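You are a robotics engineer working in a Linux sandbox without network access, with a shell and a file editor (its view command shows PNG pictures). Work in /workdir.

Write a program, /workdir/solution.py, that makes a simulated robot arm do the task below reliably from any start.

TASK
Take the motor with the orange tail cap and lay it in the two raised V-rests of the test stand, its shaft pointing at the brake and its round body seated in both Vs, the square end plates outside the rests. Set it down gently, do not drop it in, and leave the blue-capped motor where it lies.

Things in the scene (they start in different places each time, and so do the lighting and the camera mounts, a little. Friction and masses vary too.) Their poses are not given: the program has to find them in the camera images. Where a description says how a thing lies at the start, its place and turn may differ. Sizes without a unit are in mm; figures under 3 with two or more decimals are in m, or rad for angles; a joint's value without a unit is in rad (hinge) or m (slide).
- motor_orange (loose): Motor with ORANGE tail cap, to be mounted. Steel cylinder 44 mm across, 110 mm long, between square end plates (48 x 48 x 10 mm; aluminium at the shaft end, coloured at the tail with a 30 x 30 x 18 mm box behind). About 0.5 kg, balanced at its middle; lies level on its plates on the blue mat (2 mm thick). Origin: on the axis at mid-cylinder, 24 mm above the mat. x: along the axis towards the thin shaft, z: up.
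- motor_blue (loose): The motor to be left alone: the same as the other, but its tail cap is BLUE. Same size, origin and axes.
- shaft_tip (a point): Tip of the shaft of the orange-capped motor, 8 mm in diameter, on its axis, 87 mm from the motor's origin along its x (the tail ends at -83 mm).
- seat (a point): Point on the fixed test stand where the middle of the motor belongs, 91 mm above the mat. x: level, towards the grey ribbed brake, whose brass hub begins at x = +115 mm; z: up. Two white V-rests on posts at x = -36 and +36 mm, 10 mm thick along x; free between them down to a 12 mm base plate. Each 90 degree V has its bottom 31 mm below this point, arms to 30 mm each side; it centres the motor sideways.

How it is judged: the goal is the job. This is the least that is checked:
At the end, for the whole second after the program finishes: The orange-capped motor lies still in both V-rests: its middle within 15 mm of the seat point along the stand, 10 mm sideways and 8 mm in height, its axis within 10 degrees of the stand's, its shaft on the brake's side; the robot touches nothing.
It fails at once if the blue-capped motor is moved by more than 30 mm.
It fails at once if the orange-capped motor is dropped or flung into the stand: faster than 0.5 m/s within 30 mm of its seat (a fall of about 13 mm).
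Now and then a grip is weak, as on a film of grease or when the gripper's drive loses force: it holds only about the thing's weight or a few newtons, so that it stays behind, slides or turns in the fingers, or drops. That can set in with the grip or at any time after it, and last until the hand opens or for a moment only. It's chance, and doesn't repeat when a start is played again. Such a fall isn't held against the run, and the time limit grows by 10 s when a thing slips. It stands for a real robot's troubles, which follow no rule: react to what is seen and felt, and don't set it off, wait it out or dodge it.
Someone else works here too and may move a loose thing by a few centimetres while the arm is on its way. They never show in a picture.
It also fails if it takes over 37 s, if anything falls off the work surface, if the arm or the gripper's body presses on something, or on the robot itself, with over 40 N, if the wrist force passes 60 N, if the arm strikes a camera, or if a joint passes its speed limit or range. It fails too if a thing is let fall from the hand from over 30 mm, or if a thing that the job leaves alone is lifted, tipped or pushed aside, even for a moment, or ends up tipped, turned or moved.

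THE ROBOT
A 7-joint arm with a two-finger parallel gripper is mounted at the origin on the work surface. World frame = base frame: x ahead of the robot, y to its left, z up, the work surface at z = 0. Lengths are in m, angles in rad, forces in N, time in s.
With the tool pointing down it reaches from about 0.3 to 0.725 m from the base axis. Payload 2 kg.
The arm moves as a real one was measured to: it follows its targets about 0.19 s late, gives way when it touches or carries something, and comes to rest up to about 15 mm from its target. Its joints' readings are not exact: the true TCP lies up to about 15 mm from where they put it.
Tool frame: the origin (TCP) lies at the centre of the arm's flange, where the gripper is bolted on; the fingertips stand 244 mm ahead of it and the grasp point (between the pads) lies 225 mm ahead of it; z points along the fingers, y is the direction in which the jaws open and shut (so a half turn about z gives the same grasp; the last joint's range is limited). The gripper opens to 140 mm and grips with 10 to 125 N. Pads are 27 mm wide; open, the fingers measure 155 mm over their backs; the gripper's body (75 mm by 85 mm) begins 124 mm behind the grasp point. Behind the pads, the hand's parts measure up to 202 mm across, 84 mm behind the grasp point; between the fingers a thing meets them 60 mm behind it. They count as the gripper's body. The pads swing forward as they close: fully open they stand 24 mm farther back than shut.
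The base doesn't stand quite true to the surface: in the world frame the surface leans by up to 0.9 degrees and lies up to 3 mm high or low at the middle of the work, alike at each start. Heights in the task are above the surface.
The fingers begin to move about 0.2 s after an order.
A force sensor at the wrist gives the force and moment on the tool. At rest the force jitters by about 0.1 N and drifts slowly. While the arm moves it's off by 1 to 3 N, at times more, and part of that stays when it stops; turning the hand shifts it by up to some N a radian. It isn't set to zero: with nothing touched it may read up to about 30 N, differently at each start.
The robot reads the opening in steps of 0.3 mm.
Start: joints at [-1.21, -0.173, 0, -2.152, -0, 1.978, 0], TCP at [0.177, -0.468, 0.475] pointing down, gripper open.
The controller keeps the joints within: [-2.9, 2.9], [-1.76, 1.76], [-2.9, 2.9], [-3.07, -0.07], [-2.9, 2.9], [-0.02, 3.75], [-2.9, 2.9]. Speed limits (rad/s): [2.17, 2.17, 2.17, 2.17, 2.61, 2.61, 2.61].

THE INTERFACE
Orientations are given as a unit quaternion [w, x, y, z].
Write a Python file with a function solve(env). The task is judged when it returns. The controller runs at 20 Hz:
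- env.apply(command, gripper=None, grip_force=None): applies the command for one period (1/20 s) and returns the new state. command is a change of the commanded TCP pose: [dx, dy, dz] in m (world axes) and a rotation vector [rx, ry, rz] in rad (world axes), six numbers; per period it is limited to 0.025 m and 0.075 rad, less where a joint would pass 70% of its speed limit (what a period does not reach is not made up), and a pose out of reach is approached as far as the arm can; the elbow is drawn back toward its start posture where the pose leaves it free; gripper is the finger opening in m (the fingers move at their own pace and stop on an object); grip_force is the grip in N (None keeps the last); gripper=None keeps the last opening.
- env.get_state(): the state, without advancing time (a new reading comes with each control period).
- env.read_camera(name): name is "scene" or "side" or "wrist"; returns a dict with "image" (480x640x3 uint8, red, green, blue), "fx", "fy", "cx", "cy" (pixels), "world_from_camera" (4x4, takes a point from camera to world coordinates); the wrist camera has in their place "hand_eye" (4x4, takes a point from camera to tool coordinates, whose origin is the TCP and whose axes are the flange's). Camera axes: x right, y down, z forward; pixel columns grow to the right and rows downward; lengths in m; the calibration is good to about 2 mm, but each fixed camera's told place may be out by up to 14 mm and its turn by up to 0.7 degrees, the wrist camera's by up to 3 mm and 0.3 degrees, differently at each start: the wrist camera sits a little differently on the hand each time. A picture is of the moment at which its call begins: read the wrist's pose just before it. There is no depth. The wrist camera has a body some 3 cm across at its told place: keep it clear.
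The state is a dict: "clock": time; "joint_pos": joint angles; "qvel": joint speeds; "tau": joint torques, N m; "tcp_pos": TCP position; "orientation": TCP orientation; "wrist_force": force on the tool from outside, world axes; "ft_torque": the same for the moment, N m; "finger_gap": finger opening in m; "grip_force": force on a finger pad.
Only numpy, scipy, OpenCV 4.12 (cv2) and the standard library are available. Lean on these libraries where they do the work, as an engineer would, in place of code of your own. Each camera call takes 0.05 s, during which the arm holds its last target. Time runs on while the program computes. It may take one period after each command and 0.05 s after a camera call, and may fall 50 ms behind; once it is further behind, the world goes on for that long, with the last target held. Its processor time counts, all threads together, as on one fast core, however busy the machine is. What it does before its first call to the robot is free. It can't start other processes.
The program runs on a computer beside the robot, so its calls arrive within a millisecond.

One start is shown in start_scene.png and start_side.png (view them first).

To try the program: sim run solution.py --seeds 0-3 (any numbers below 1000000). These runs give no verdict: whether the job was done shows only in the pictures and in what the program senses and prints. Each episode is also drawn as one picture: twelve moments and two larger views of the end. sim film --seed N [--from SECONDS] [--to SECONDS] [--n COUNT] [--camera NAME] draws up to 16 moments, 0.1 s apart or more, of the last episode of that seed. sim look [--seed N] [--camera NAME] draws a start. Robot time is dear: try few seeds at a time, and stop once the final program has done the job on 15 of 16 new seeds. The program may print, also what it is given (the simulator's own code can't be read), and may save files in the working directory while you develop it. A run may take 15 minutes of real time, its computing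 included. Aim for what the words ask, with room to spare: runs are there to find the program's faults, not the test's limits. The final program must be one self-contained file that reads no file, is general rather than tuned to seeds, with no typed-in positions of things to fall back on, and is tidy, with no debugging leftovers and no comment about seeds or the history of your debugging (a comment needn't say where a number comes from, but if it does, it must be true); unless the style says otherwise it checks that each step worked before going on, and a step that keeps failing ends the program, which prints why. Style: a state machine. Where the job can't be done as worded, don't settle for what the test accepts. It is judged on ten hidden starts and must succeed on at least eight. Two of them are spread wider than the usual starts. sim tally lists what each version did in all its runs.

View /workdir/start_scene.png

View /workdir/start_side.png

```bash
cd /workdir; ls -la; sim --help; nproc; python3 -c "import scipy,numpy,cv2;print(scipy.__version__,numpy.__version__,cv2.__version__)"
```

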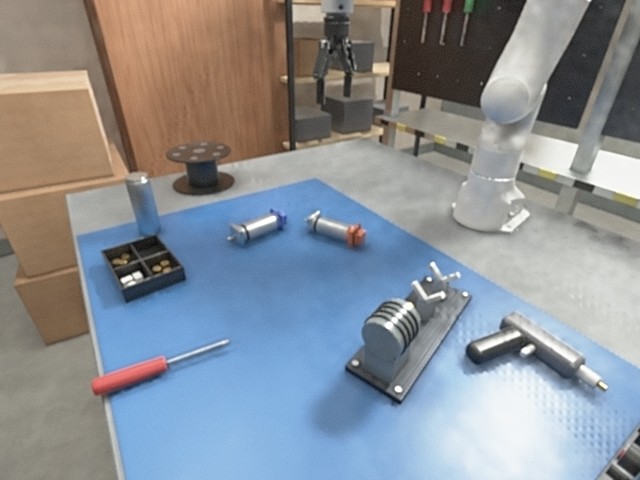

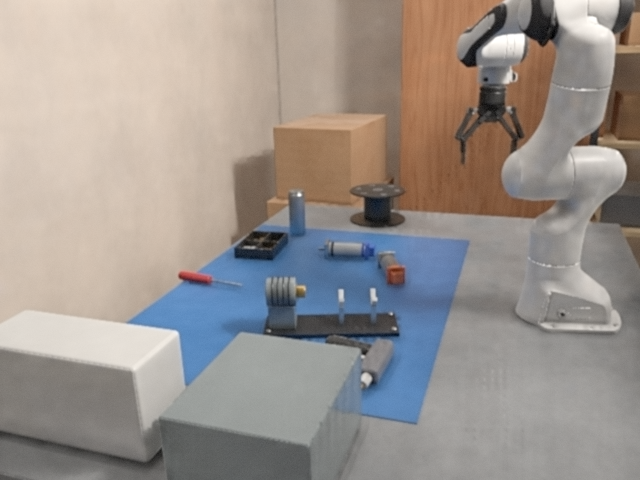

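```text
total 788
drwxr-xr-x  3 agent agent   4096 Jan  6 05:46 .
drwxr-xr-x 23 root  root    4096 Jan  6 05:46 ..
drwxr-xr-x  2 agent agent   4096 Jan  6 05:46 pics
-rw-r--r--  1 agent agent 429352 Jan  1  1970 start_scene.png
-rw-r--r--  1 agent agent 360969 Jan  1  1970 start_side.png
usage: sim [-h] {run,look,film,tally} ...

positional arguments:
  {run,look,film,tally}

options:
  -h, --help            show this help message and exit
4
1.16.1 2.3.5 4.12.0
```

```bash
cd /workdir; for c in run look film tally; do sim $c --help; done; for s in 1 2 3; do sim look --seed $s; done; sim look --seed 1 --camera wrist; ls pics
```

```text
usage: sim run [-h] [--seeds SEEDS] [--film] program

positional arguments:
  program

options:
  -h, --help     show this help message and exit
  --seeds SEEDS
  --film
usage: sim look [-h] [--seed SEED] [--camera CAMERA]

options:
  -h, --help       show this help message and exit
  --seed SEED
  --camera CAMERA
usage: sim film [-h] [--seed SEED] [--from START] [--to STOP] [--n N]
                [--camera CAMERA]

options:
  -h, --help       show this help message and exit
  --seed SEED
  --from START
  --to STOP
  --n N
  --camera CAMERA
usage: sim tally [-h] [program]

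positional arguments:
  program

options:
  -h, --help  show this help message and exit
picture: /workdir/pics/look_1.png
picture: /workdir/pics/look_2.png
picture: /workdir/pics/look_3.png
picture: /workdir/pics/look_4.png
look_1.png
look_2.png
look_3.png
look_4.png
```

```bash
cd /workdir; for s in 4 5 6 7 8 9 10 11 12; do sim look --seed $s; done; python3 -c "
import cv2,numpy as np
ims=[cv2.imread(f'pics/look_{i}.png') for i in range(1,14)]
print([i.shape for i in ims])
"
```

View /workdir/pics/look_1.png

View /workdir/pics/look_4.png

```text
picture: /workdir/pics/look_5.png
picture: /workdir/pics/look_6.png
picture: /workdir/pics/look_7.png
picture: /workdir/pics/look_8.png
picture: /workdir/pics/look_9.png
picture: /workdir/pics/look_10.png
picture: /workdir/pics/look_11.png
picture: /workdir/pics/look_12.png
picture: /workdir/pics/look_13.png
[(480, 640, 3), (480, 640, 3), (480, 640, 3), (480, 640, 3), (480, 640, 3), (480, 640, 3), (480, 640, 3), (480, 640, 3), (480, 640, 3), (480, 640, 3), (480, 640, 3), (480, 640, 3), (480, 640, 3)]
```

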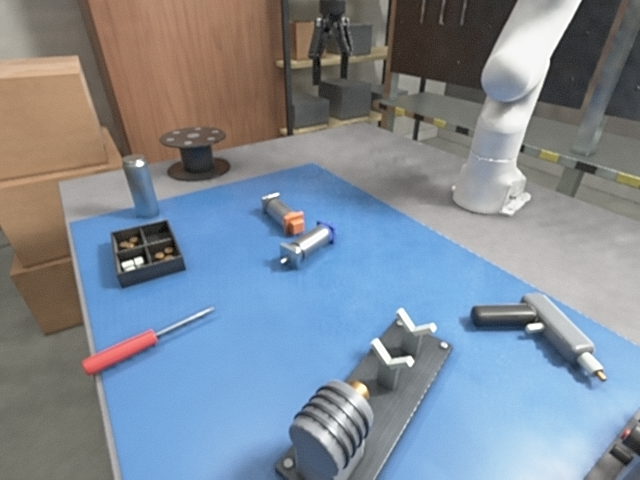

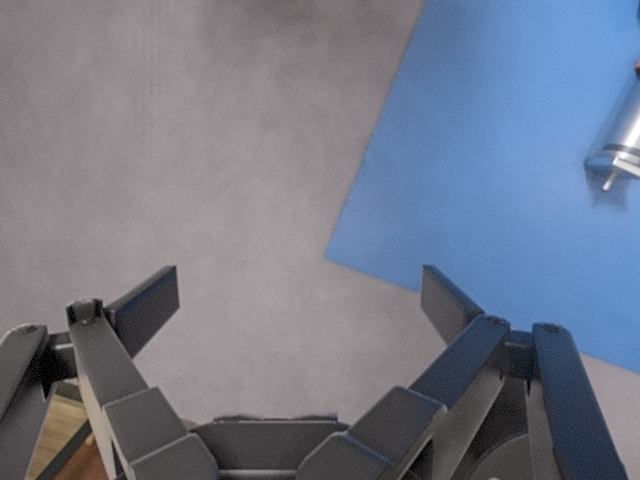

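```bash
cd /workdir; python3 -c "
import cv2,numpy as np
ims=[cv2.imread(f'pics/look_{i}.png') for i in [1,2,3,5,6,7,8,9,10,11,12,13]]
cv2.imwrite('m.png',np.vstack([np.hstack(ims[i:i+3]) for i in range(0,12,3)]))
"
cat > probe0.py <<'E'
import numpy as np, pickle
def solve(env):
    np.set_printoptions(precision=4,suppress=True)
    print(env.get_state())
    for n in ['scene','side','wrist']:
        c=env.read_camera(n); print(n,{k:v for k,v in c.items() if k!='image'})
E
sim run probe0.py --seeds 1
```

View /workdir/m.png

```text
seed 1: ran (1.45 s)
  peaks (forces smoothed over 0.04 s; joint_speed as a share of its limit): {'wrist_N': 0.05, 'joint_speed': 0.0}
  printed:
    {'clock': 0.0, 'joint_pos': array([-1.21  , -0.1742,  0.0002, -2.151 ,  0.    ,  1.9786, -0.    ]), 'qvel': array([-0.002 , -0.0011,  0.0025,  0.0018,  0.0012,  0.0018,  0.0011]), 'tau': array([ -0.1647, -24.9539,  -0.3431,  23.7437,   0.6715,   2.504 ,
            -0.0345]), 'tcp_pos': array([ 0.1766, -0.4678,  0.4759]), 'orientation': array([ 0.0005,  0.8226, -0.5687,  0.0007]), 'wrist_force': array([  2.0739, -13.3365,  -6.0346]), 'ft_torque': array([ 0.0309, -0.0107,  0.0187]), 'grip_force': 0.0, 'finger_gap': 0.139988}
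    scene {'fx': 365.5479794812323, 'fy': 365.5479794812323, 'cx': 322.6194185450486, 'cy': 238.0748543424947, 'world_from_camera': array([[-0.8258,  0.3068, -0.4732,  0.8681],
           [ 0.5638,  0.4656, -0.6821,  0.4873],
           [ 0.0111, -0.8301, -0.5574,  0.4595],
           [ 0.    ,  0.    ,  0.    ,  1.    ]])}
    side {'fx': 596.8342551946133, 'fy': 596.8342551946133, 'cx': 321.7248164818989, 'cy': 248.07805030294367, 'world_from_camera': array([[-0.9556, -0.081 ,  0.2832,  0.1108],
           [-0.2937,  0.3335, -0.8958,  1.3728],
           [-0.0218, -0.9393, -0.3425,  0.6124],
           [ 0.    ,  0.    ,  0.    ,  1.    ]])}
    wrist {'fx': 363.05731360949267, 'fy': 363.05731360949267, 'cx': 317.4041719082115, 'cy': 236.86838817075503, 'hand_eye': array([[ 0.0007,  0.9764,  0.2159, -0.0709],
           [-1.    ,  0.001 , -0.001 , -0.0086],
           [-0.0012, -0.2159,  0.9764,  0.0194],
           [ 0.    ,  0.    ,  0.    ,  1.    ]])}
1 run
```

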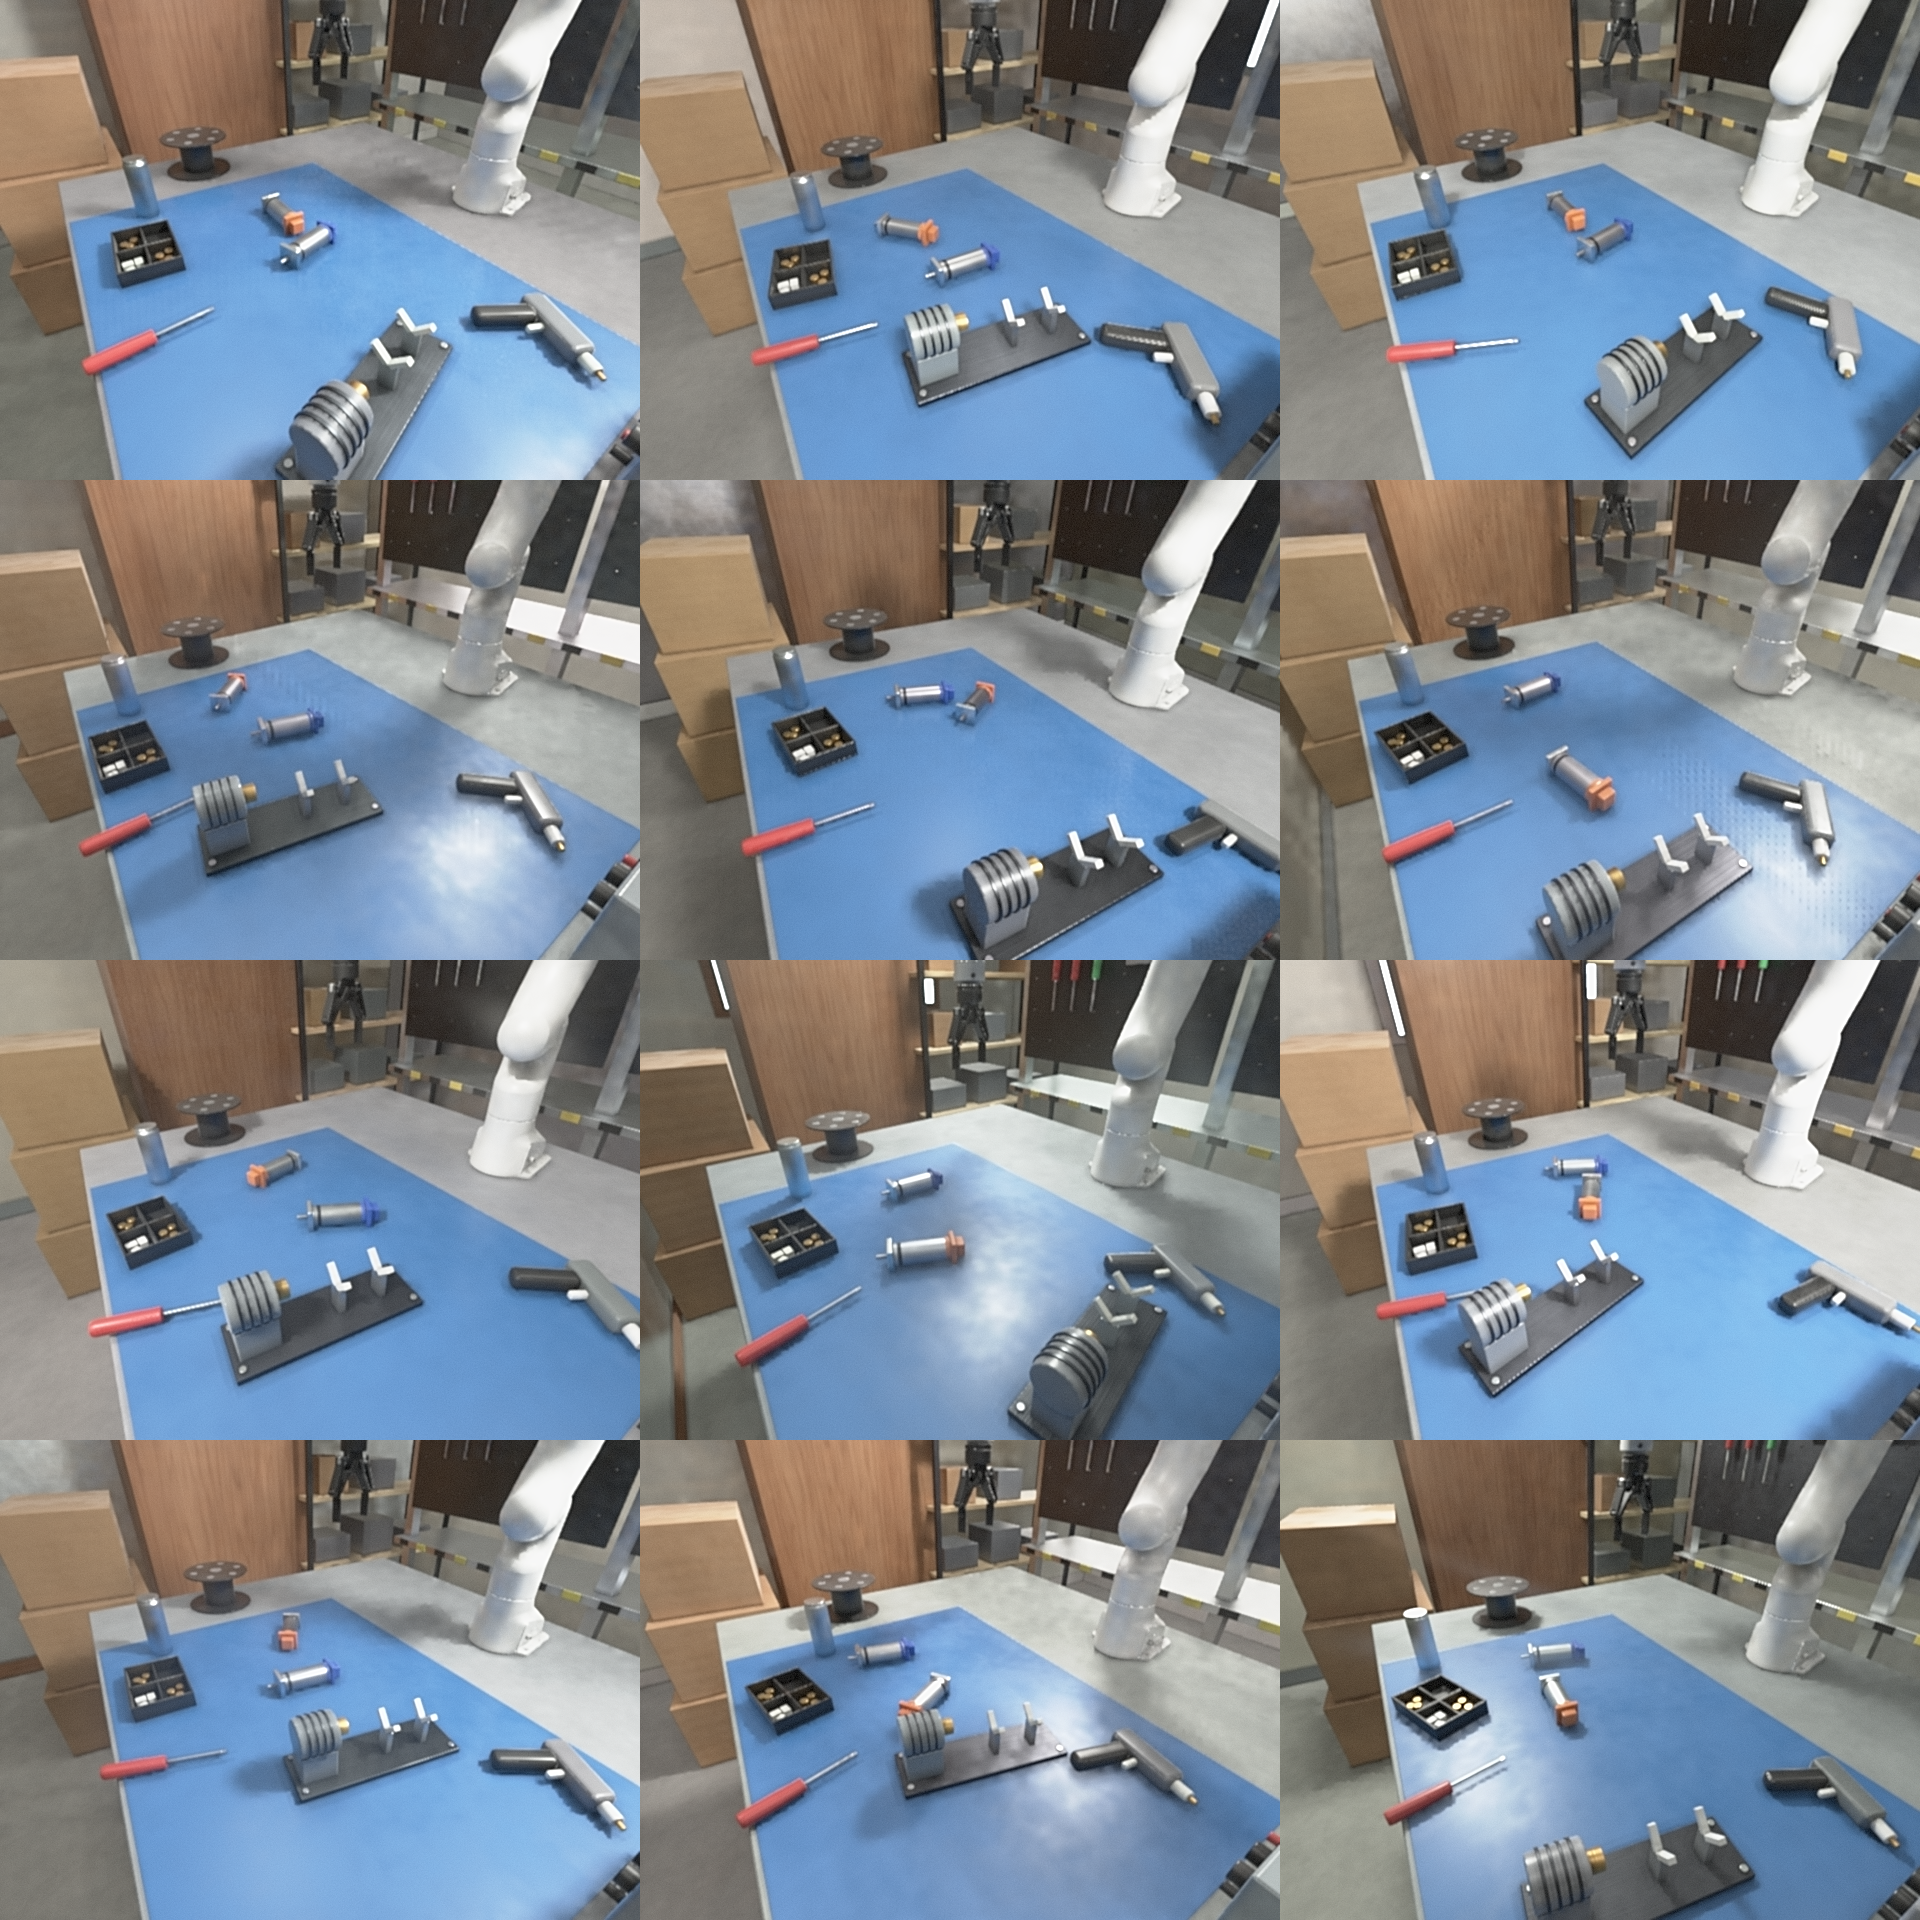

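```bash
cd /workdir; mkdir -p data; cat > probe1.py <<'E'
import numpy as np, pickle, time
from scipy.spatial.transform import Rotation as Ro
def rot(s): q=s['orientation']; return Ro.from_quat([q[1],q[2],q[3],q[0]])
def down(y): return Ro.from_euler('z',y)*Ro.from_euler('x',np.pi)
def solve(env):
    np.set_printoptions(precision=4,suppress=True,linewidth=200)
    s=env.get_state(); log=[]; shots=[]
    cmd=[s['tcp_pos'].copy(), rot(s).as_euler('ZYX')[0]]
    def shot(n):
        s=env.get_state(); c=env.read_camera(n); c['state']=s; c['name']=n; shots.append(c)
    def go(p,y,T,wait=12,g=None):
        p=np.array(p); n=int(T*20); u=np.linspace(0,1,n+1); u=u*u*(3-2*u)
        d=p-cmd[0]; dy=y-cmd[1]
        for k in list(np.diff(u))+[0]*wait:
            s=env.apply(np.r_[d*k,0,0,dy*k],gripper=g); cmd[0]=cmd[0]+d*k; cmd[1]+=dy*k; log.append((cmd[0].copy(),cmd[1],s))
        print(round(s['clock'],2),'err',(s['tcp_pos']-p)*1000,np.degrees((rot(s)*down(y).inv()).as_rotvec()),s['joint_pos'],s['wrist_force'])
    shot('scene');shot('side');shot('wrist')
    go([.45,-.2,.47],0,1.8);shot('wrist')
    go([.47,-.2,.38],0,.8,g=.08);shot('wrist')
    go([.48,.15,.5],0,1.6);shot('wrist')
    go([.48,.15,.42],0,.8);shot('wrist')
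    key=int(abs(shots[0]['fx'])*1000)%100000
    if key==65547:
        go([.45,-.2,.42],2.2,2.5)
        for y in (2.4,2.6,2.8,3.0): go([.45,-.2,.42],y,.6)
    pickle.dump((shots,log),open(f'data/p1_{key}.pkl','wb'));print(key)
E
sim run probe1.py --seeds 1-6
```

```text
seed 1: ran (16.95 s)
  peaks (forces smoothed over 0.04 s; joint_speed as a share of its limit): {'wrist_N': 1.37, 'joint_speed': 0.65}
  printed:
    2.55 err [-3.5703  1.9241 -0.5233] [ 0.0148  0.4411 -0.7262] [-0.6628 -0.2089  0.2306 -2.1958  0.0485  1.9847 -0.4443] [  2.644  -10.6204  -6.4071]
    4.0 err [ 0.6623 -0.875  -1.0017] [1.2011 0.3024 0.5687] [-0.5637 -0.0436  0.1578 -2.2594  0.0297  2.2029 -0.4337] [  3.035  -10.4998  -6.3803]
    6.25 err [-0.7965 -3.2071 -2.81  ] [ 0.4523 -1.1142  0.646 ] [-0.0591 -0.1985  0.3317 -2.1134  0.0718  1.9454  0.2303] [  2.6261 -10.4723  -5.743 ]
    7.7 err [ 2.3139 -1.4868  0.1379] [0.6814 1.0185 0.5392] [ 0.0793 -0.1142  0.2121 -2.2256  0.0468  2.0998  0.2566] [  2.7845 -11.1052  -5.928 ]
    10.85 err [-3.0072  3.5535 -0.7032] [ 0.275   0.5363 -0.5238] [-0.1118 -0.1673 -0.2923 -2.282  -0.055   2.1105 -2.5624] [-0.6673 -9.6941 -5.7365]
    12.05 err [-3.2707  2.9621 -0.6981] [-0.0417  0.674  -0.4628] [-0.1489 -0.1656 -0.2572 -2.282  -0.055   2.1105 -2.7659] [ -0.9211 -10.8921  -6.1899]
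    13.25 err [ 2.1037  1.3001 -5.0305] [ 0.4244  0.7527 -2.2252] [ 0.2342 -0.1711 -0.6277 -2.2674 -0.1143  2.1105 -2.8874] [ -0.8377 -10.8937  -5.7177]
    14.45 err [ 3.5159  1.1772 -0.6737] [-0.5899 -0.3855 -2.4305] [ 0.7873 -0.3542 -1.1284 -2.2558 -0.3758  2.0775 -2.8874] [ -1.705  -11.0295  -6.0776]
    15.65 err [0.6262 2.5205 0.0829] [-0.425  -0.354  -2.3653] [ 1.0008 -0.6211 -1.2611 -2.2382 -0.6459  1.9489 -2.8874] [ -1.3101 -11.8959  -6.4003]
    65547
seed 2: ran (16.95 s)
  peaks (forces smoothed over 0.04 s; joint_speed as a share of its limit): {'wrist_N': 1.36, 'joint_speed': 0.65}; upsets: ['motor_orange was moved 19 mm at 3.3 s']
  printed:
    2.55 err [-3.5729  1.9242 -0.5171] [ 0.0144  0.4401 -0.7267] [-0.6628 -0.2089  0.2306 -2.1958  0.0485  1.9847 -0.4442] [ -0.9123  -4.4481 -20.1855]
    4.0 err [ 0.6628 -0.8673 -0.9995] [1.2008 0.3021 0.5696] [-0.5637 -0.0437  0.1578 -2.2595  0.0297  2.2029 -0.4337] [ -0.5447  -4.3548 -19.5973]
    6.25 err [-0.8024 -3.2022 -2.818 ] [ 0.4524 -1.1134  0.6456] [-0.0591 -0.1985  0.3317 -2.1134  0.0718  1.9455  0.2303] [ -0.4209  -4.7704 -20.0971]
    7.7 err [ 2.3095 -1.4853  0.1353] [0.6814 1.0182 0.5386] [ 0.0793 -0.1142  0.2121 -2.2257  0.0468  2.0998  0.2566] [ -0.8286  -4.0241 -20.339 ]
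    10.85 err [-3.011   3.5553 -0.7093] [ 0.275   0.5366 -0.5239] [-0.1118 -0.1673 -0.2924 -2.282  -0.055   2.1106 -2.5624] [ -1.881   -5.0176 -20.1235]
    12.05 err [-3.278   2.9565 -0.6961] [-0.0418  0.6732 -0.4637] [-0.1489 -0.1656 -0.2573 -2.282  -0.055   2.1106 -2.7659] [ -1.5972  -5.0525 -19.9728]
    13.25 err [ 2.1012  1.2978 -5.0289] [ 0.4243  0.7524 -2.2254] [ 0.2341 -0.1711 -0.6277 -2.2674 -0.1143  2.1105 -2.8874] [ -2.2666  -4.8141 -19.731 ]
    14.45 err [ 3.5136  1.1775 -0.6765] [-0.5905 -0.385  -2.4305] [ 0.7873 -0.3542 -1.1284 -2.2558 -0.3758  2.0775 -2.8874] [ -1.6411  -4.9705 -20.2042]
    15.65 err [0.6233 2.5177 0.0826] [-0.425  -0.3541 -2.3659] [ 1.0008 -0.621  -1.2611 -2.2382 -0.6459  1.949  -2.8874] [ -1.7368  -4.9209 -19.8658]
    65547
seed 3: ran (16.95 s)
  peaks (forces smoothed over 0.04 s; joint_speed as a share of its limit): {'wrist_N': 1.37, 'joint_speed': 0.65}; upsets: ['motor_orange was moved 25 mm at 1.2 s']
  printed:
    2.55 err [-3.5714  1.9228 -0.5228] [ 0.0145  0.4407 -0.7265] [-0.6628 -0.2089  0.2306 -2.1958  0.0485  1.9847 -0.4442] [ 5.4957 -0.3238  0.2736]
    4.0 err [ 0.6655 -0.8722 -1.0009] [1.201  0.3018 0.5695] [-0.5637 -0.0436  0.1578 -2.2594  0.0297  2.2029 -0.4337] [5.5037 0.1836 0.1972]
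    6.25 err [-0.798  -3.208  -2.8131] [ 0.4519 -1.1141  0.6459] [-0.0591 -0.1985  0.3317 -2.1134  0.0718  1.9454  0.2303] [5.5868 0.0935 0.6264]
    7.7 err [ 2.3138 -1.4857  0.1369] [0.6814 1.0183 0.5398] [ 0.0793 -0.1142  0.2121 -2.2257  0.0468  2.0998  0.2566] [ 5.6326 -0.3003  0.093 ]
    10.85 err [-3.0094  3.5536 -0.7063] [ 0.2749  0.5365 -0.5234] [-0.1118 -0.1673 -0.2924 -2.282  -0.055   2.1105 -2.5624] [ 5.9936 -0.8777 -0.0307]
    12.05 err [-3.2719  2.9614 -0.696 ] [-0.0414  0.6734 -0.4626] [-0.1489 -0.1656 -0.2572 -2.282  -0.055   2.1105 -2.7659] [ 5.7321 -1.2363 -0.1168]
    13.25 err [ 2.1006  1.2976 -5.0328] [ 0.4247  0.7528 -2.2249] [ 0.2342 -0.1711 -0.6278 -2.2674 -0.1143  2.1105 -2.8874] [ 5.9662 -1.3578  0.0278]
    14.45 err [ 3.5163  1.1758 -0.6735] [-0.5903 -0.3857 -2.4303] [ 0.7873 -0.3542 -1.1284 -2.2558 -0.3758  2.0775 -2.8874] [ 6.0492 -1.0519 -0.0868]
    15.65 err [0.6247 2.517  0.0787] [-0.4248 -0.3536 -2.3657] [ 1.0008 -0.6211 -1.2611 -2.2382 -0.6459  1.9489 -2.8874] [ 6.9731 -1.0548  0.4066]
    65547
seed 4: ran (16.95 s)
  peaks (forces smoothed over 0.04 s; joint_speed as a share of its limit): {'wrist_N': 1.36, 'joint_speed': 0.65}
  printed:
    2.55 err [-3.573   1.9259 -0.525 ] [ 0.0147  0.4413 -0.7265] [-0.6628 -0.2089  0.2306 -2.1958  0.0485  1.9847 -0.4442] [-14.919   -1.7129  -4.9888]
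    4.0 err [ 0.6632 -0.8733 -0.9964] [1.2004 0.3017 0.5691] [-0.5637 -0.0437  0.1578 -2.2594  0.0297  2.2029 -0.4337] [-14.2383  -1.6004  -5.0535]
    6.25 err [-0.7993 -3.2043 -2.8157] [ 0.4522 -1.1139  0.6457] [-0.0591 -0.1985  0.3317 -2.1134  0.0718  1.9455  0.2303] [-14.5125  -2.0465  -5.0598]
    7.7 err [ 2.3112 -1.4836  0.1346] [0.6816 1.0185 0.5393] [ 0.0793 -0.1142  0.2121 -2.2257  0.0468  2.0998  0.2566] [-14.1832  -1.6653  -5.1667]
    10.85 err [-3.0098  3.5549 -0.7108] [ 0.2754  0.5367 -0.5241] [-0.1118 -0.1673 -0.2924 -2.282  -0.055   2.1105 -2.5624] [-14.099    1.2124  -5.0537]
    12.05 err [-3.2738  2.9593 -0.6977] [-0.0418  0.6732 -0.4638] [-0.1489 -0.1656 -0.2572 -2.282  -0.055   2.1106 -2.7659] [-13.7792   0.9835  -4.9414]
    13.25 err [ 2.1024  1.3018 -5.0295] [ 0.4243  0.7525 -2.2249] [ 0.2341 -0.1711 -0.6277 -2.2674 -0.1143  2.1105 -2.8874] [-14.4439   1.3388  -4.5797]
    14.45 err [ 3.5163  1.1813 -0.6769] [-0.59   -0.3852 -2.4306] [ 0.7873 -0.3542 -1.1284 -2.2558 -0.3758  2.0775 -2.8874] [-14.5163   0.9537  -4.8478]
    15.65 err [0.6228 2.5149 0.0802] [-0.4249 -0.3539 -2.3664] [ 1.0008 -0.621  -1.2611 -2.2382 -0.6459  1.949  -2.8874] [-14.8927   1.2208  -4.7885]
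    65547
seed 5: ran (16.95 s)
  peaks (forces smoothed over 0.04 s; joint_speed as a share of its limit): {'wrist_N': 1.38, 'joint_speed': 0.65}
  printed:
    2.55 err [-3.5691  1.9264 -0.519 ] [ 0.0147  0.4405 -0.7262] [-0.6628 -0.2089  0.2306 -2.1958  0.0485  1.9847 -0.4442] [  2.3805 -17.6818  -3.0253]
    4.0 err [ 0.6656 -0.8692 -0.9974] [1.2008 0.302  0.5694] [-0.5637 -0.0437  0.1578 -2.2594  0.0297  2.2029 -0.4337] [  2.5476 -17.9349  -3.3132]
    6.25 err [-0.7983 -3.2088 -2.8093] [ 0.4522 -1.1143  0.6452] [-0.0591 -0.1985  0.3317 -2.1134  0.0718  1.9454  0.2303] [  2.7792 -17.8135  -3.4887]
    7.7 err [ 2.3129 -1.4863  0.1408] [0.6814 1.0178 0.5391] [ 0.0793 -0.1142  0.2121 -2.2257  0.0468  2.0998  0.2566] [  2.4554 -18.0085  -3.5004]
    10.85 err [-3.0097  3.5527 -0.7051] [ 0.2749  0.5366 -0.5239] [-0.1118 -0.1673 -0.2924 -2.282  -0.055   2.1105 -2.5624] [  4.5674 -18.5482  -2.9977]
    12.05 err [-3.2728  2.9574 -0.6952] [-0.0416  0.6733 -0.4637] [-0.1489 -0.1656 -0.2572 -2.282  -0.055   2.1105 -2.7659] [  4.4189 -18.4884  -3.0508]
    13.25 err [ 2.1054  1.3009 -5.0264] [ 0.4245  0.7518 -2.225 ] [ 0.2342 -0.1711 -0.6277 -2.2674 -0.1143  2.1105 -2.8874] [  4.7618 -18.665   -3.4714]
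    14.45 err [ 3.5166  1.1765 -0.6742] [-0.5904 -0.3851 -2.4305] [ 0.7873 -0.3542 -1.1284 -2.2558 -0.3758  2.0775 -2.8874] [  4.784  -18.276   -3.4897]
    15.65 err [0.6246 2.5167 0.0824] [-0.4251 -0.3536 -2.366 ] [ 1.0008 -0.621  -1.2611 -2.2382 -0.6459  1.9489 -2.8874] [  5.1439 -18.2775  -3.464 ]
    65547
seed 6: ran (16.95 s)
  peaks (forces smoothed over 0.04 s; joint_speed as a share of its limit): {'wrist_N': 1.36, 'joint_speed': 0.65}
  printed:
    2.55 err [-3.5669  1.9302 -0.5262] [ 0.0148  0.4412 -0.7257] [-0.6628 -0.2089  0.2306 -2.1958  0.0485  1.9847 -0.4442] [-9.5255 18.0794  2.3146]
    4.0 err [ 0.6647 -0.8679 -1.0055] [1.201  0.3023 0.5698] [-0.5637 -0.0436  0.1578 -2.2595  0.0297  2.2029 -0.4337] [-9.6258 18.171   2.0384]
    6.25 err [-0.7964 -3.2039 -2.8187] [ 0.452  -1.1137  0.6465] [-0.0591 -0.1985  0.3317 -2.1134  0.0718  1.9455  0.2303] [-9.3675 18.4567  2.516 ]
    7.7 err [ 2.3158 -1.4812  0.1386] [0.6816 1.0178 0.5399] [ 0.0793 -0.1142  0.2121 -2.2256  0.0468  2.0998  0.2566] [-9.3736 18.3603  2.5879]
    10.85 err [-3.0053  3.5603 -0.7103] [ 0.2753  0.5367 -0.5233] [-0.1118 -0.1673 -0.2923 -2.282  -0.055   2.1105 -2.5624] [-8.6384 15.1942  2.4071]
    12.05 err [-3.2712  2.9567 -0.6982] [-0.0416  0.6733 -0.4639] [-0.1489 -0.1656 -0.2572 -2.282  -0.055   2.1106 -2.7659] [-8.0323 15.2441  2.0954]
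    13.25 err [ 2.1079  1.3026 -5.032 ] [ 0.4243  0.7522 -2.2248] [ 0.2342 -0.1711 -0.6277 -2.2674 -0.1143  2.1106 -2.8874] [-7.8502 15.0625  1.4534]
    14.45 err [ 3.5171  1.1755 -0.6773] [-0.5899 -0.3852 -2.4307] [ 0.7873 -0.3542 -1.1284 -2.2558 -0.3758  2.0775 -2.8874] [-7.663  15.8801  1.9167]
    15.65 err [0.6275 2.5202 0.0771] [-0.4249 -0.3539 -2.3654] [ 1.0008 -0.621  -1.2611 -2.2382 -0.6459  1.949  -2.8874] [-7.1969 15.6821  2.2291]
    65547
seed 1 drawn, picture: /workdir/pics/film_7_1.png
seed 2 drawn, picture: /workdir/pics/film_7_2.png
seed 3 drawn, picture: /workdir/pics/film_7_3.png
seed 4 drawn, picture: /workdir/pics/film_7_4.png
seed 5 drawn, picture: /workdir/pics/film_7_5.png
seed 6 drawn, picture: /workdir/pics/film_7_6.png
6 run
```

```bash
cd /workdir; python3 -c "
import pickle,cv2,numpy as np
sh,log=pickle.load(open('data/p1_65547.pkl','rb'))
ims=[cv2.resize(s['image'][...,::-1],None,fx=1.5,fy=1.5,interpolation=cv2.INTER_CUBIC) for s in sh[3:]]
cv2.imwrite('m.png',np.vstack([np.hstack(ims[:2]),np.hstack(ims[2:])]))
print(sh[2]['hand_eye'],sh[0]['world_from_camera'])
"
```

View /workdir/m.png

View /workdir/pics/film_7_2.png

```text
[[ 7.25620987e-04  9.76419180e-01  2.15882045e-01 -7.09298982e-02]
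 [-9.99999007e-01  9.69329811e-04 -1.02302140e-03 -8.65430357e-03]
 [-1.20815862e-03 -2.15881089e-01  9.76418914e-01  1.93813311e-02]
 [ 0.00000000e+00  0.00000000e+00  0.00000000e+00  1.00000000e+00]] [[-0.85995898  0.26145421 -0.43830611  0.87197554]
 [ 0.50975305  0.48200273 -0.71261855  0.49897496]
 [ 0.02494762 -0.8362506  -0.54777966  0.48823689]
 [ 0.          0.          0.          1.        ]]
```

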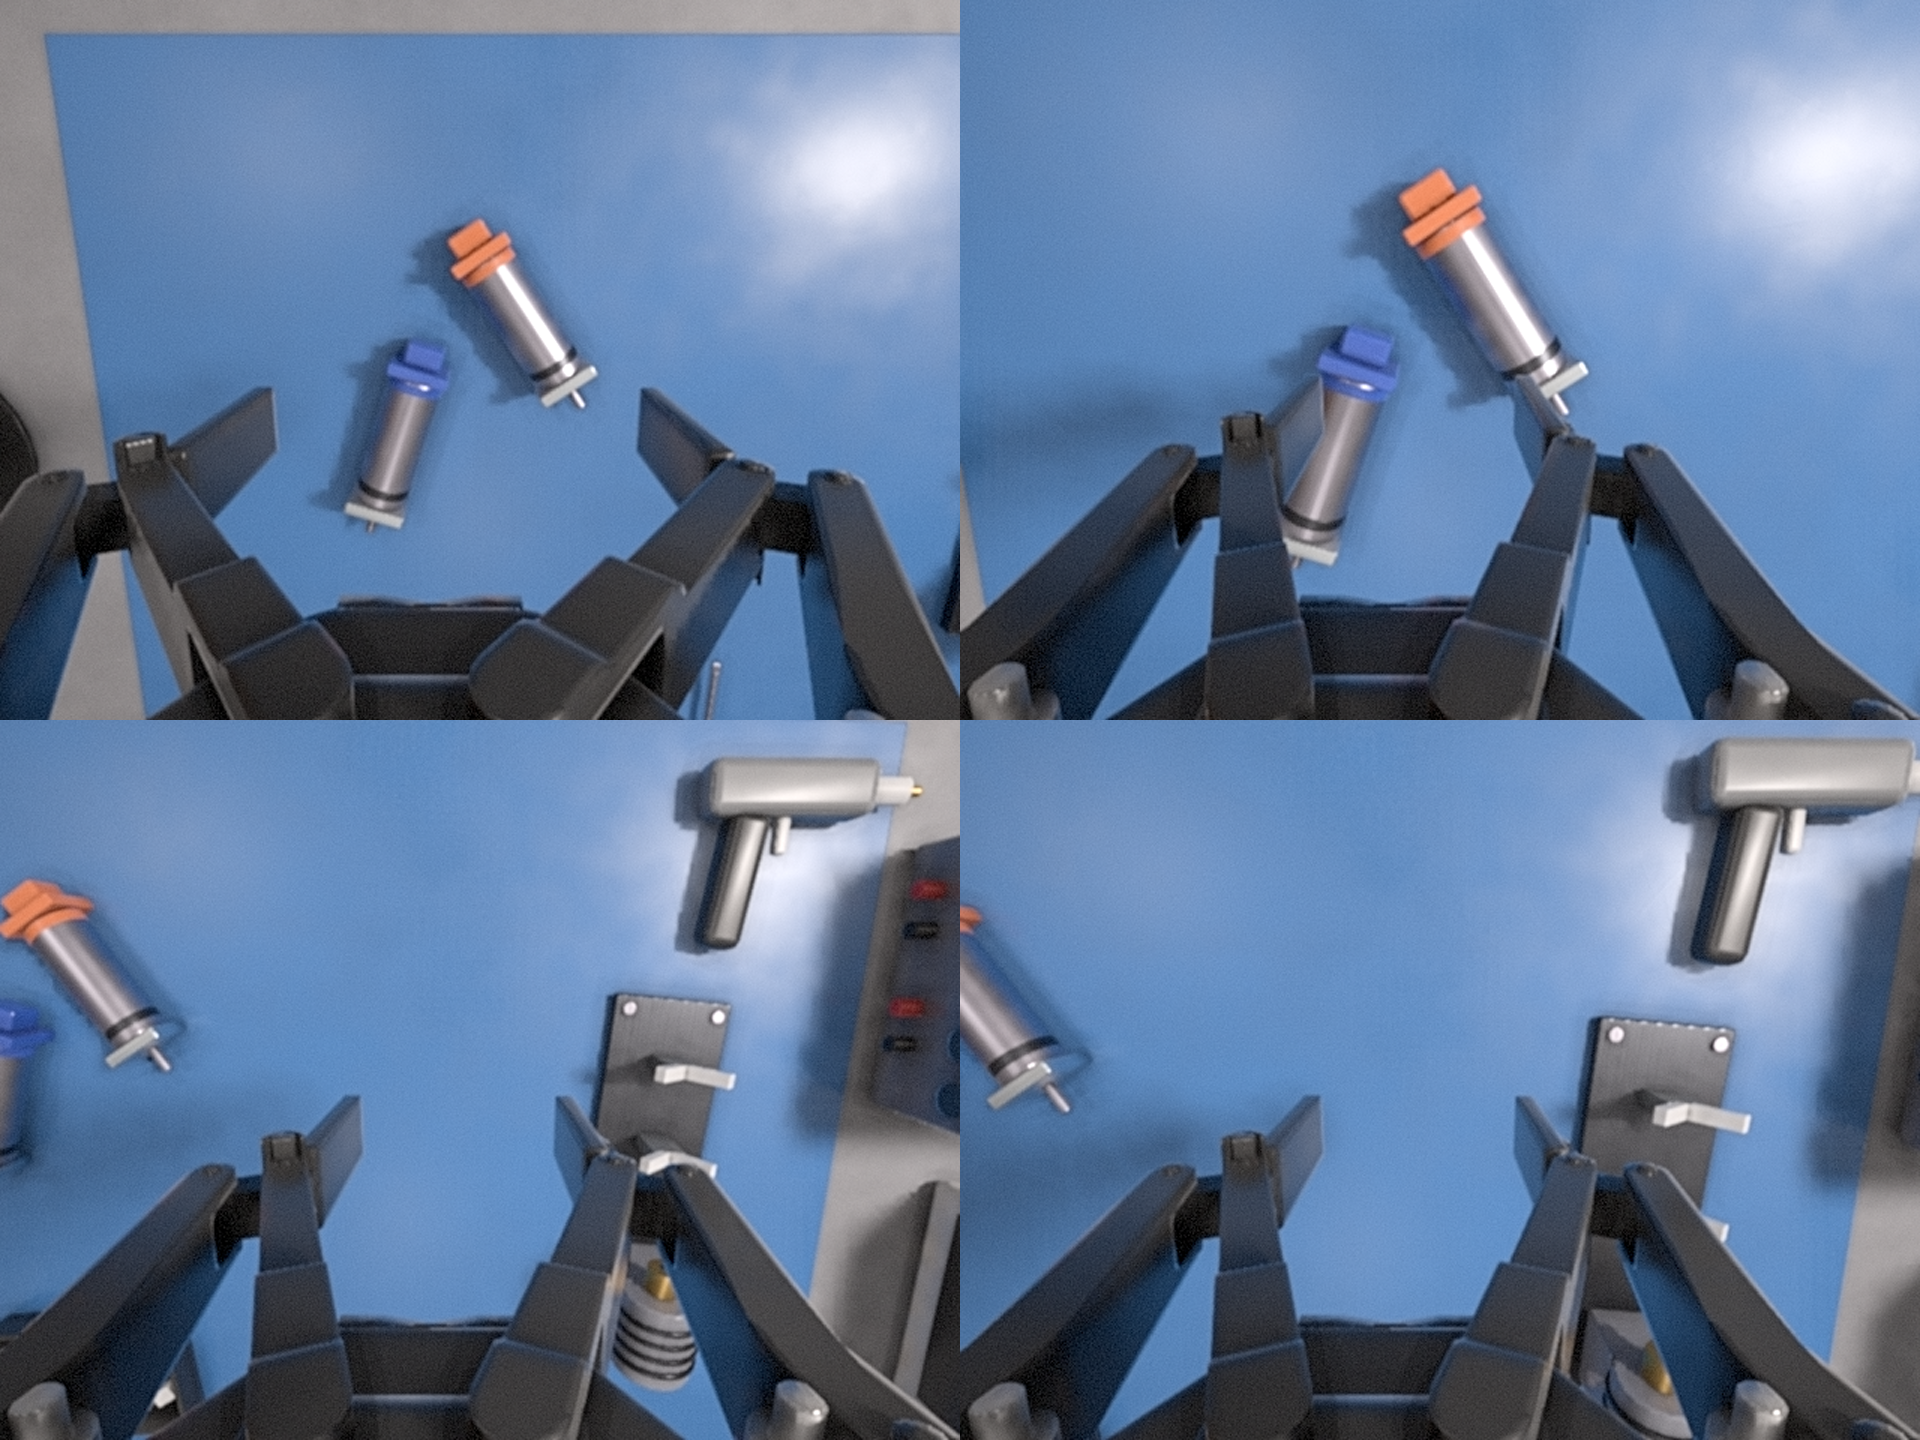

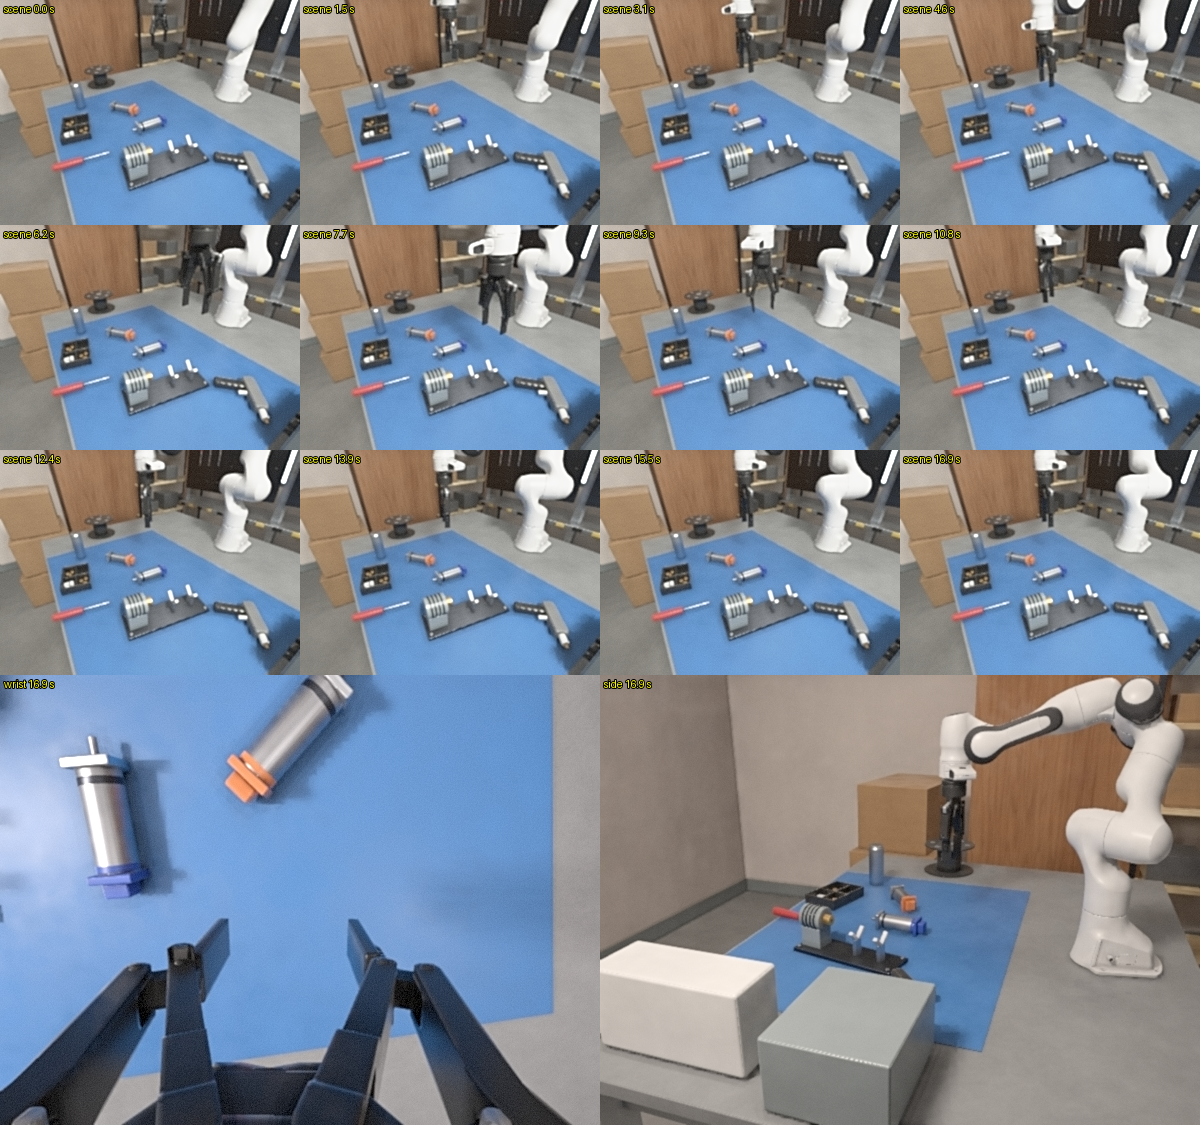

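```bash
cd /workdir; cat > probe2.py <<'E'
import numpy as np, pickle, glob
def solve(env):
    shots=[]
    for n in ['scene','side']:
        s=env.get_state(); c=env.read_camera(n); c['state']=s; c['name']=n; shots.append(c)
    key='%.4f'%shots[0]['world_from_camera'][0,3]+'_%.4f'%shots[0]['world_from_camera'][1,3]
    pickle.dump(shots,open(f'data/fix_{key}.pkl','wb'));print(key)
E
sim run probe2.py --seeds 0-19 | grep -v -e peaks -e printed -e drawn | paste - - 
cat > u.py <<'E'
import pickle,cv2,numpy as np
from scipy.spatial.transform import Rotation as Ro
np.set_printoptions(precision=4,suppress=True,linewidth=200)
def T(c):
    if 'world_from_camera' in c: return c['world_from_camera']
    s=c['state'];M=np.eye(4);M[:3,:3]=Ro.from_quat(s['orientation'],scalar_first=True).as_matrix();M[:3,3]=s['tcp_pos'];return M@c['hand_eye']
def bp(c,u,v,z):
    M=T(c);d=M[:3,:3]@[(u-c['cx'])/c['fx'],(v-c['cy'])/c['fy'],1];return M[:3,3]+d*(z-M[2,3])/d[2]
E
python3 -c "
from u import *
sh,log=pickle.load(open('data/p1_65547.pkl','rb'))
c=sh[5]
print(bp(c,685/1.5,(1070-720)/1.5,.065),bp(c,668/1.5,(1160-720)/1.5,.065), bp(c,657/1.5,(1280-720)/1.5,.093))
c=sh[3]
print(bp(c,481/1.5,256/1.5,.05),bp(c,570/1.5,387/1.5,.05))
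for l in log[:50]: print(l[0],l[2]['tcp_pos']-l[0])
for l in log[48:76]: print(l[2]['finger_gap'],end=' ')
"
```

```text
seed 0: ran (1.4 s)	    0.8618_0.5060
seed 1: ran (1.4 s)	    0.8681_0.4873
seed 2: ran (1.4 s)	    0.8786_0.5188
seed 3: ran (1.4 s)	    0.8804_0.5051
seed 4: ran (1.4 s)	    0.8771_0.5277
seed 5: ran (1.4 s)	    0.8720_0.4990
seed 6: ran (1.4 s)	    0.8654_0.5070
seed 7: ran (1.4 s)	    0.8540_0.4958
seed 8: ran (1.4 s)	    0.8998_0.5104
seed 9: ran (1.4 s)	    0.8645_0.5176
seed 10: ran (1.4 s)	    0.8649_0.5183
seed 11: ran (1.4 s)	    0.8551_0.5247
seed 12: ran (1.4 s)	    0.8669_0.5184
seed 13: ran (1.4 s)	    0.8822_0.5134
seed 14: ran (1.4 s)	    0.8783_0.5024
seed 15: ran (1.4 s)	    0.8612_0.4829
seed 16: ran (1.4 s)	    0.8885_0.5094
seed 17: ran (1.4 s)	    0.8788_0.4998
seed 18: ran (1.4 s)	    0.8750_0.5129
seed 19: ran (1.4 s)	    0.8889_0.5087
20 run	
[0.5023 0.3221 0.065 ] [0.5773 0.3159 0.065 ] [0.6683 0.3057 0.093 ]
[ 0.3874 -0.1846  0.05  ] [ 0.4865 -0.1179  0.05  ]
[ 0.1773 -0.4672  0.4758] [-0.0006 -0.0006  0.    ]
[ 0.1791 -0.4654  0.4758] [-0.0024 -0.0024  0.0001]
[ 0.182  -0.4625  0.4757] [-0.0053 -0.0052  0.0001]
[ 0.186  -0.4586  0.4757] [-0.0088 -0.009   0.0002]
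[ 0.191  -0.4537  0.4755] [-0.0125 -0.0134  0.0003]
[ 0.1969 -0.448   0.4754] [-0.0161 -0.0182  0.0004]
[ 0.2036 -0.4414  0.4753] [-0.0193 -0.0233  0.0003]
[ 0.2111 -0.434   0.4751] [-0.022  -0.0282 -0.    ]
[ 0.2194 -0.426   0.4749] [-0.0243 -0.0327 -0.0004]
[ 0.2282 -0.4173  0.4747] [-0.0261 -0.0366 -0.0009]
[ 0.2376 -0.4081  0.4745] [-0.0275 -0.0398 -0.0013]
[ 0.2475 -0.3984  0.4743] [-0.0286 -0.0424 -0.0015]
[ 0.2578 -0.3883  0.4741] [-0.0294 -0.0445 -0.0015]
[ 0.2685 -0.3778  0.4739] [-0.0301 -0.046  -0.0014]
[ 0.2795 -0.3671  0.4737] [-0.0306 -0.047  -0.0012]
[ 0.2906 -0.3561  0.4734] [-0.031  -0.0476 -0.0009]
[ 0.3019 -0.3451  0.4732] [-0.0314 -0.0477 -0.0006]
[ 0.3133 -0.3339  0.4729] [-0.0317 -0.0476 -0.0003]
[ 0.3247 -0.3228  0.4727] [-0.0319 -0.0471 -0.    ]
[ 0.336  -0.3117  0.4724] [-0.032  -0.0464  0.0002]
[ 0.3472 -0.3007  0.4722] [-0.0319 -0.0454  0.0004]
[ 0.3581 -0.29    0.472 ] [-0.0318 -0.0441  0.0006]
[ 0.3688 -0.2795  0.4717] [-0.0315 -0.0427  0.0007]
[ 0.3791 -0.2694  0.4715] [-0.031  -0.041   0.0008]
[ 0.389  -0.2597  0.4713] [-0.0306 -0.0389  0.0007]
[ 0.3984 -0.2505  0.4711] [-0.0304 -0.0364  0.0007]
[ 0.4073 -0.2418  0.4709] [-0.0304 -0.0334  0.0006]
[ 0.4155 -0.2338  0.4707] [-0.0304 -0.0301  0.0005]
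[ 0.423  -0.2264  0.4706] [-0.0302 -0.0266  0.0005]
[ 0.4298 -0.2198  0.4704] [-0.0295 -0.0232  0.0006]
[ 0.4356 -0.2141  0.4703] [-0.0283 -0.0198  0.0008]
[ 0.4406 -0.2092  0.4702] [-0.0266 -0.0164  0.0011]
[ 0.4446 -0.2053  0.4701] [-0.0242 -0.013   0.0012]
[ 0.4476 -0.2024  0.4701] [-0.0213 -0.0096  0.0013]
[ 0.4494 -0.2006  0.47  ] [-0.0179 -0.0062  0.0013]
[ 0.45 -0.2   0.47] [-0.0141 -0.0026  0.0011]
[ 0.45 -0.2   0.47] [-0.0103  0.0005  0.0008]
[ 0.45 -0.2   0.47] [-0.0075  0.0026  0.0005]
[ 0.45 -0.2   0.47] [-0.0054  0.0039  0.0001]
[ 0.45 -0.2   0.47] [-0.0041  0.0045 -0.0003]
[ 0.45 -0.2   0.47] [-0.0033  0.0044 -0.0006]
[ 0.45 -0.2   0.47] [-0.0031  0.004  -0.0008]
[ 0.45 -0.2   0.47] [-0.0031  0.0034 -0.0008]
[ 0.45 -0.2   0.47] [-0.0032  0.0028 -0.0008]
[ 0.45 -0.2   0.47] [-0.0033  0.0023 -0.0008]
[ 0.45 -0.2   0.47] [-0.0035  0.002  -0.0007]
[ 0.45 -0.2   0.47] [-0.0035  0.0019 -0.0006]
[ 0.45 -0.2   0.47] [-0.0036  0.0019 -0.0005]
[ 0.4502 -0.2     0.469 ] [-0.0038  0.0021  0.0007]
[ 0.4509 -0.2     0.4661] [-0.0044  0.0022  0.0036]
0.139988 0.139988 0.139988 0.139988 0.130192 0.11755199999999999 0.10522799999999999 0.09258799999999999 0.08121199999999999 0.07994799999999999 0.07994799999999999 0.07994799999999999 0.07994799999999999 0.07994799999999999 0.07994799999999999 0.07994799999999999 0.07994799999999999 0.07994799999999999 0.07994799999999999 0.07994799999999999 0.07994799999999999 0.07994799999999999 0.07994799999999999 0.07994799999999999 0.07994799999999999 0.07994799999999999 0.07994799999999999 0.07994799999999999
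```

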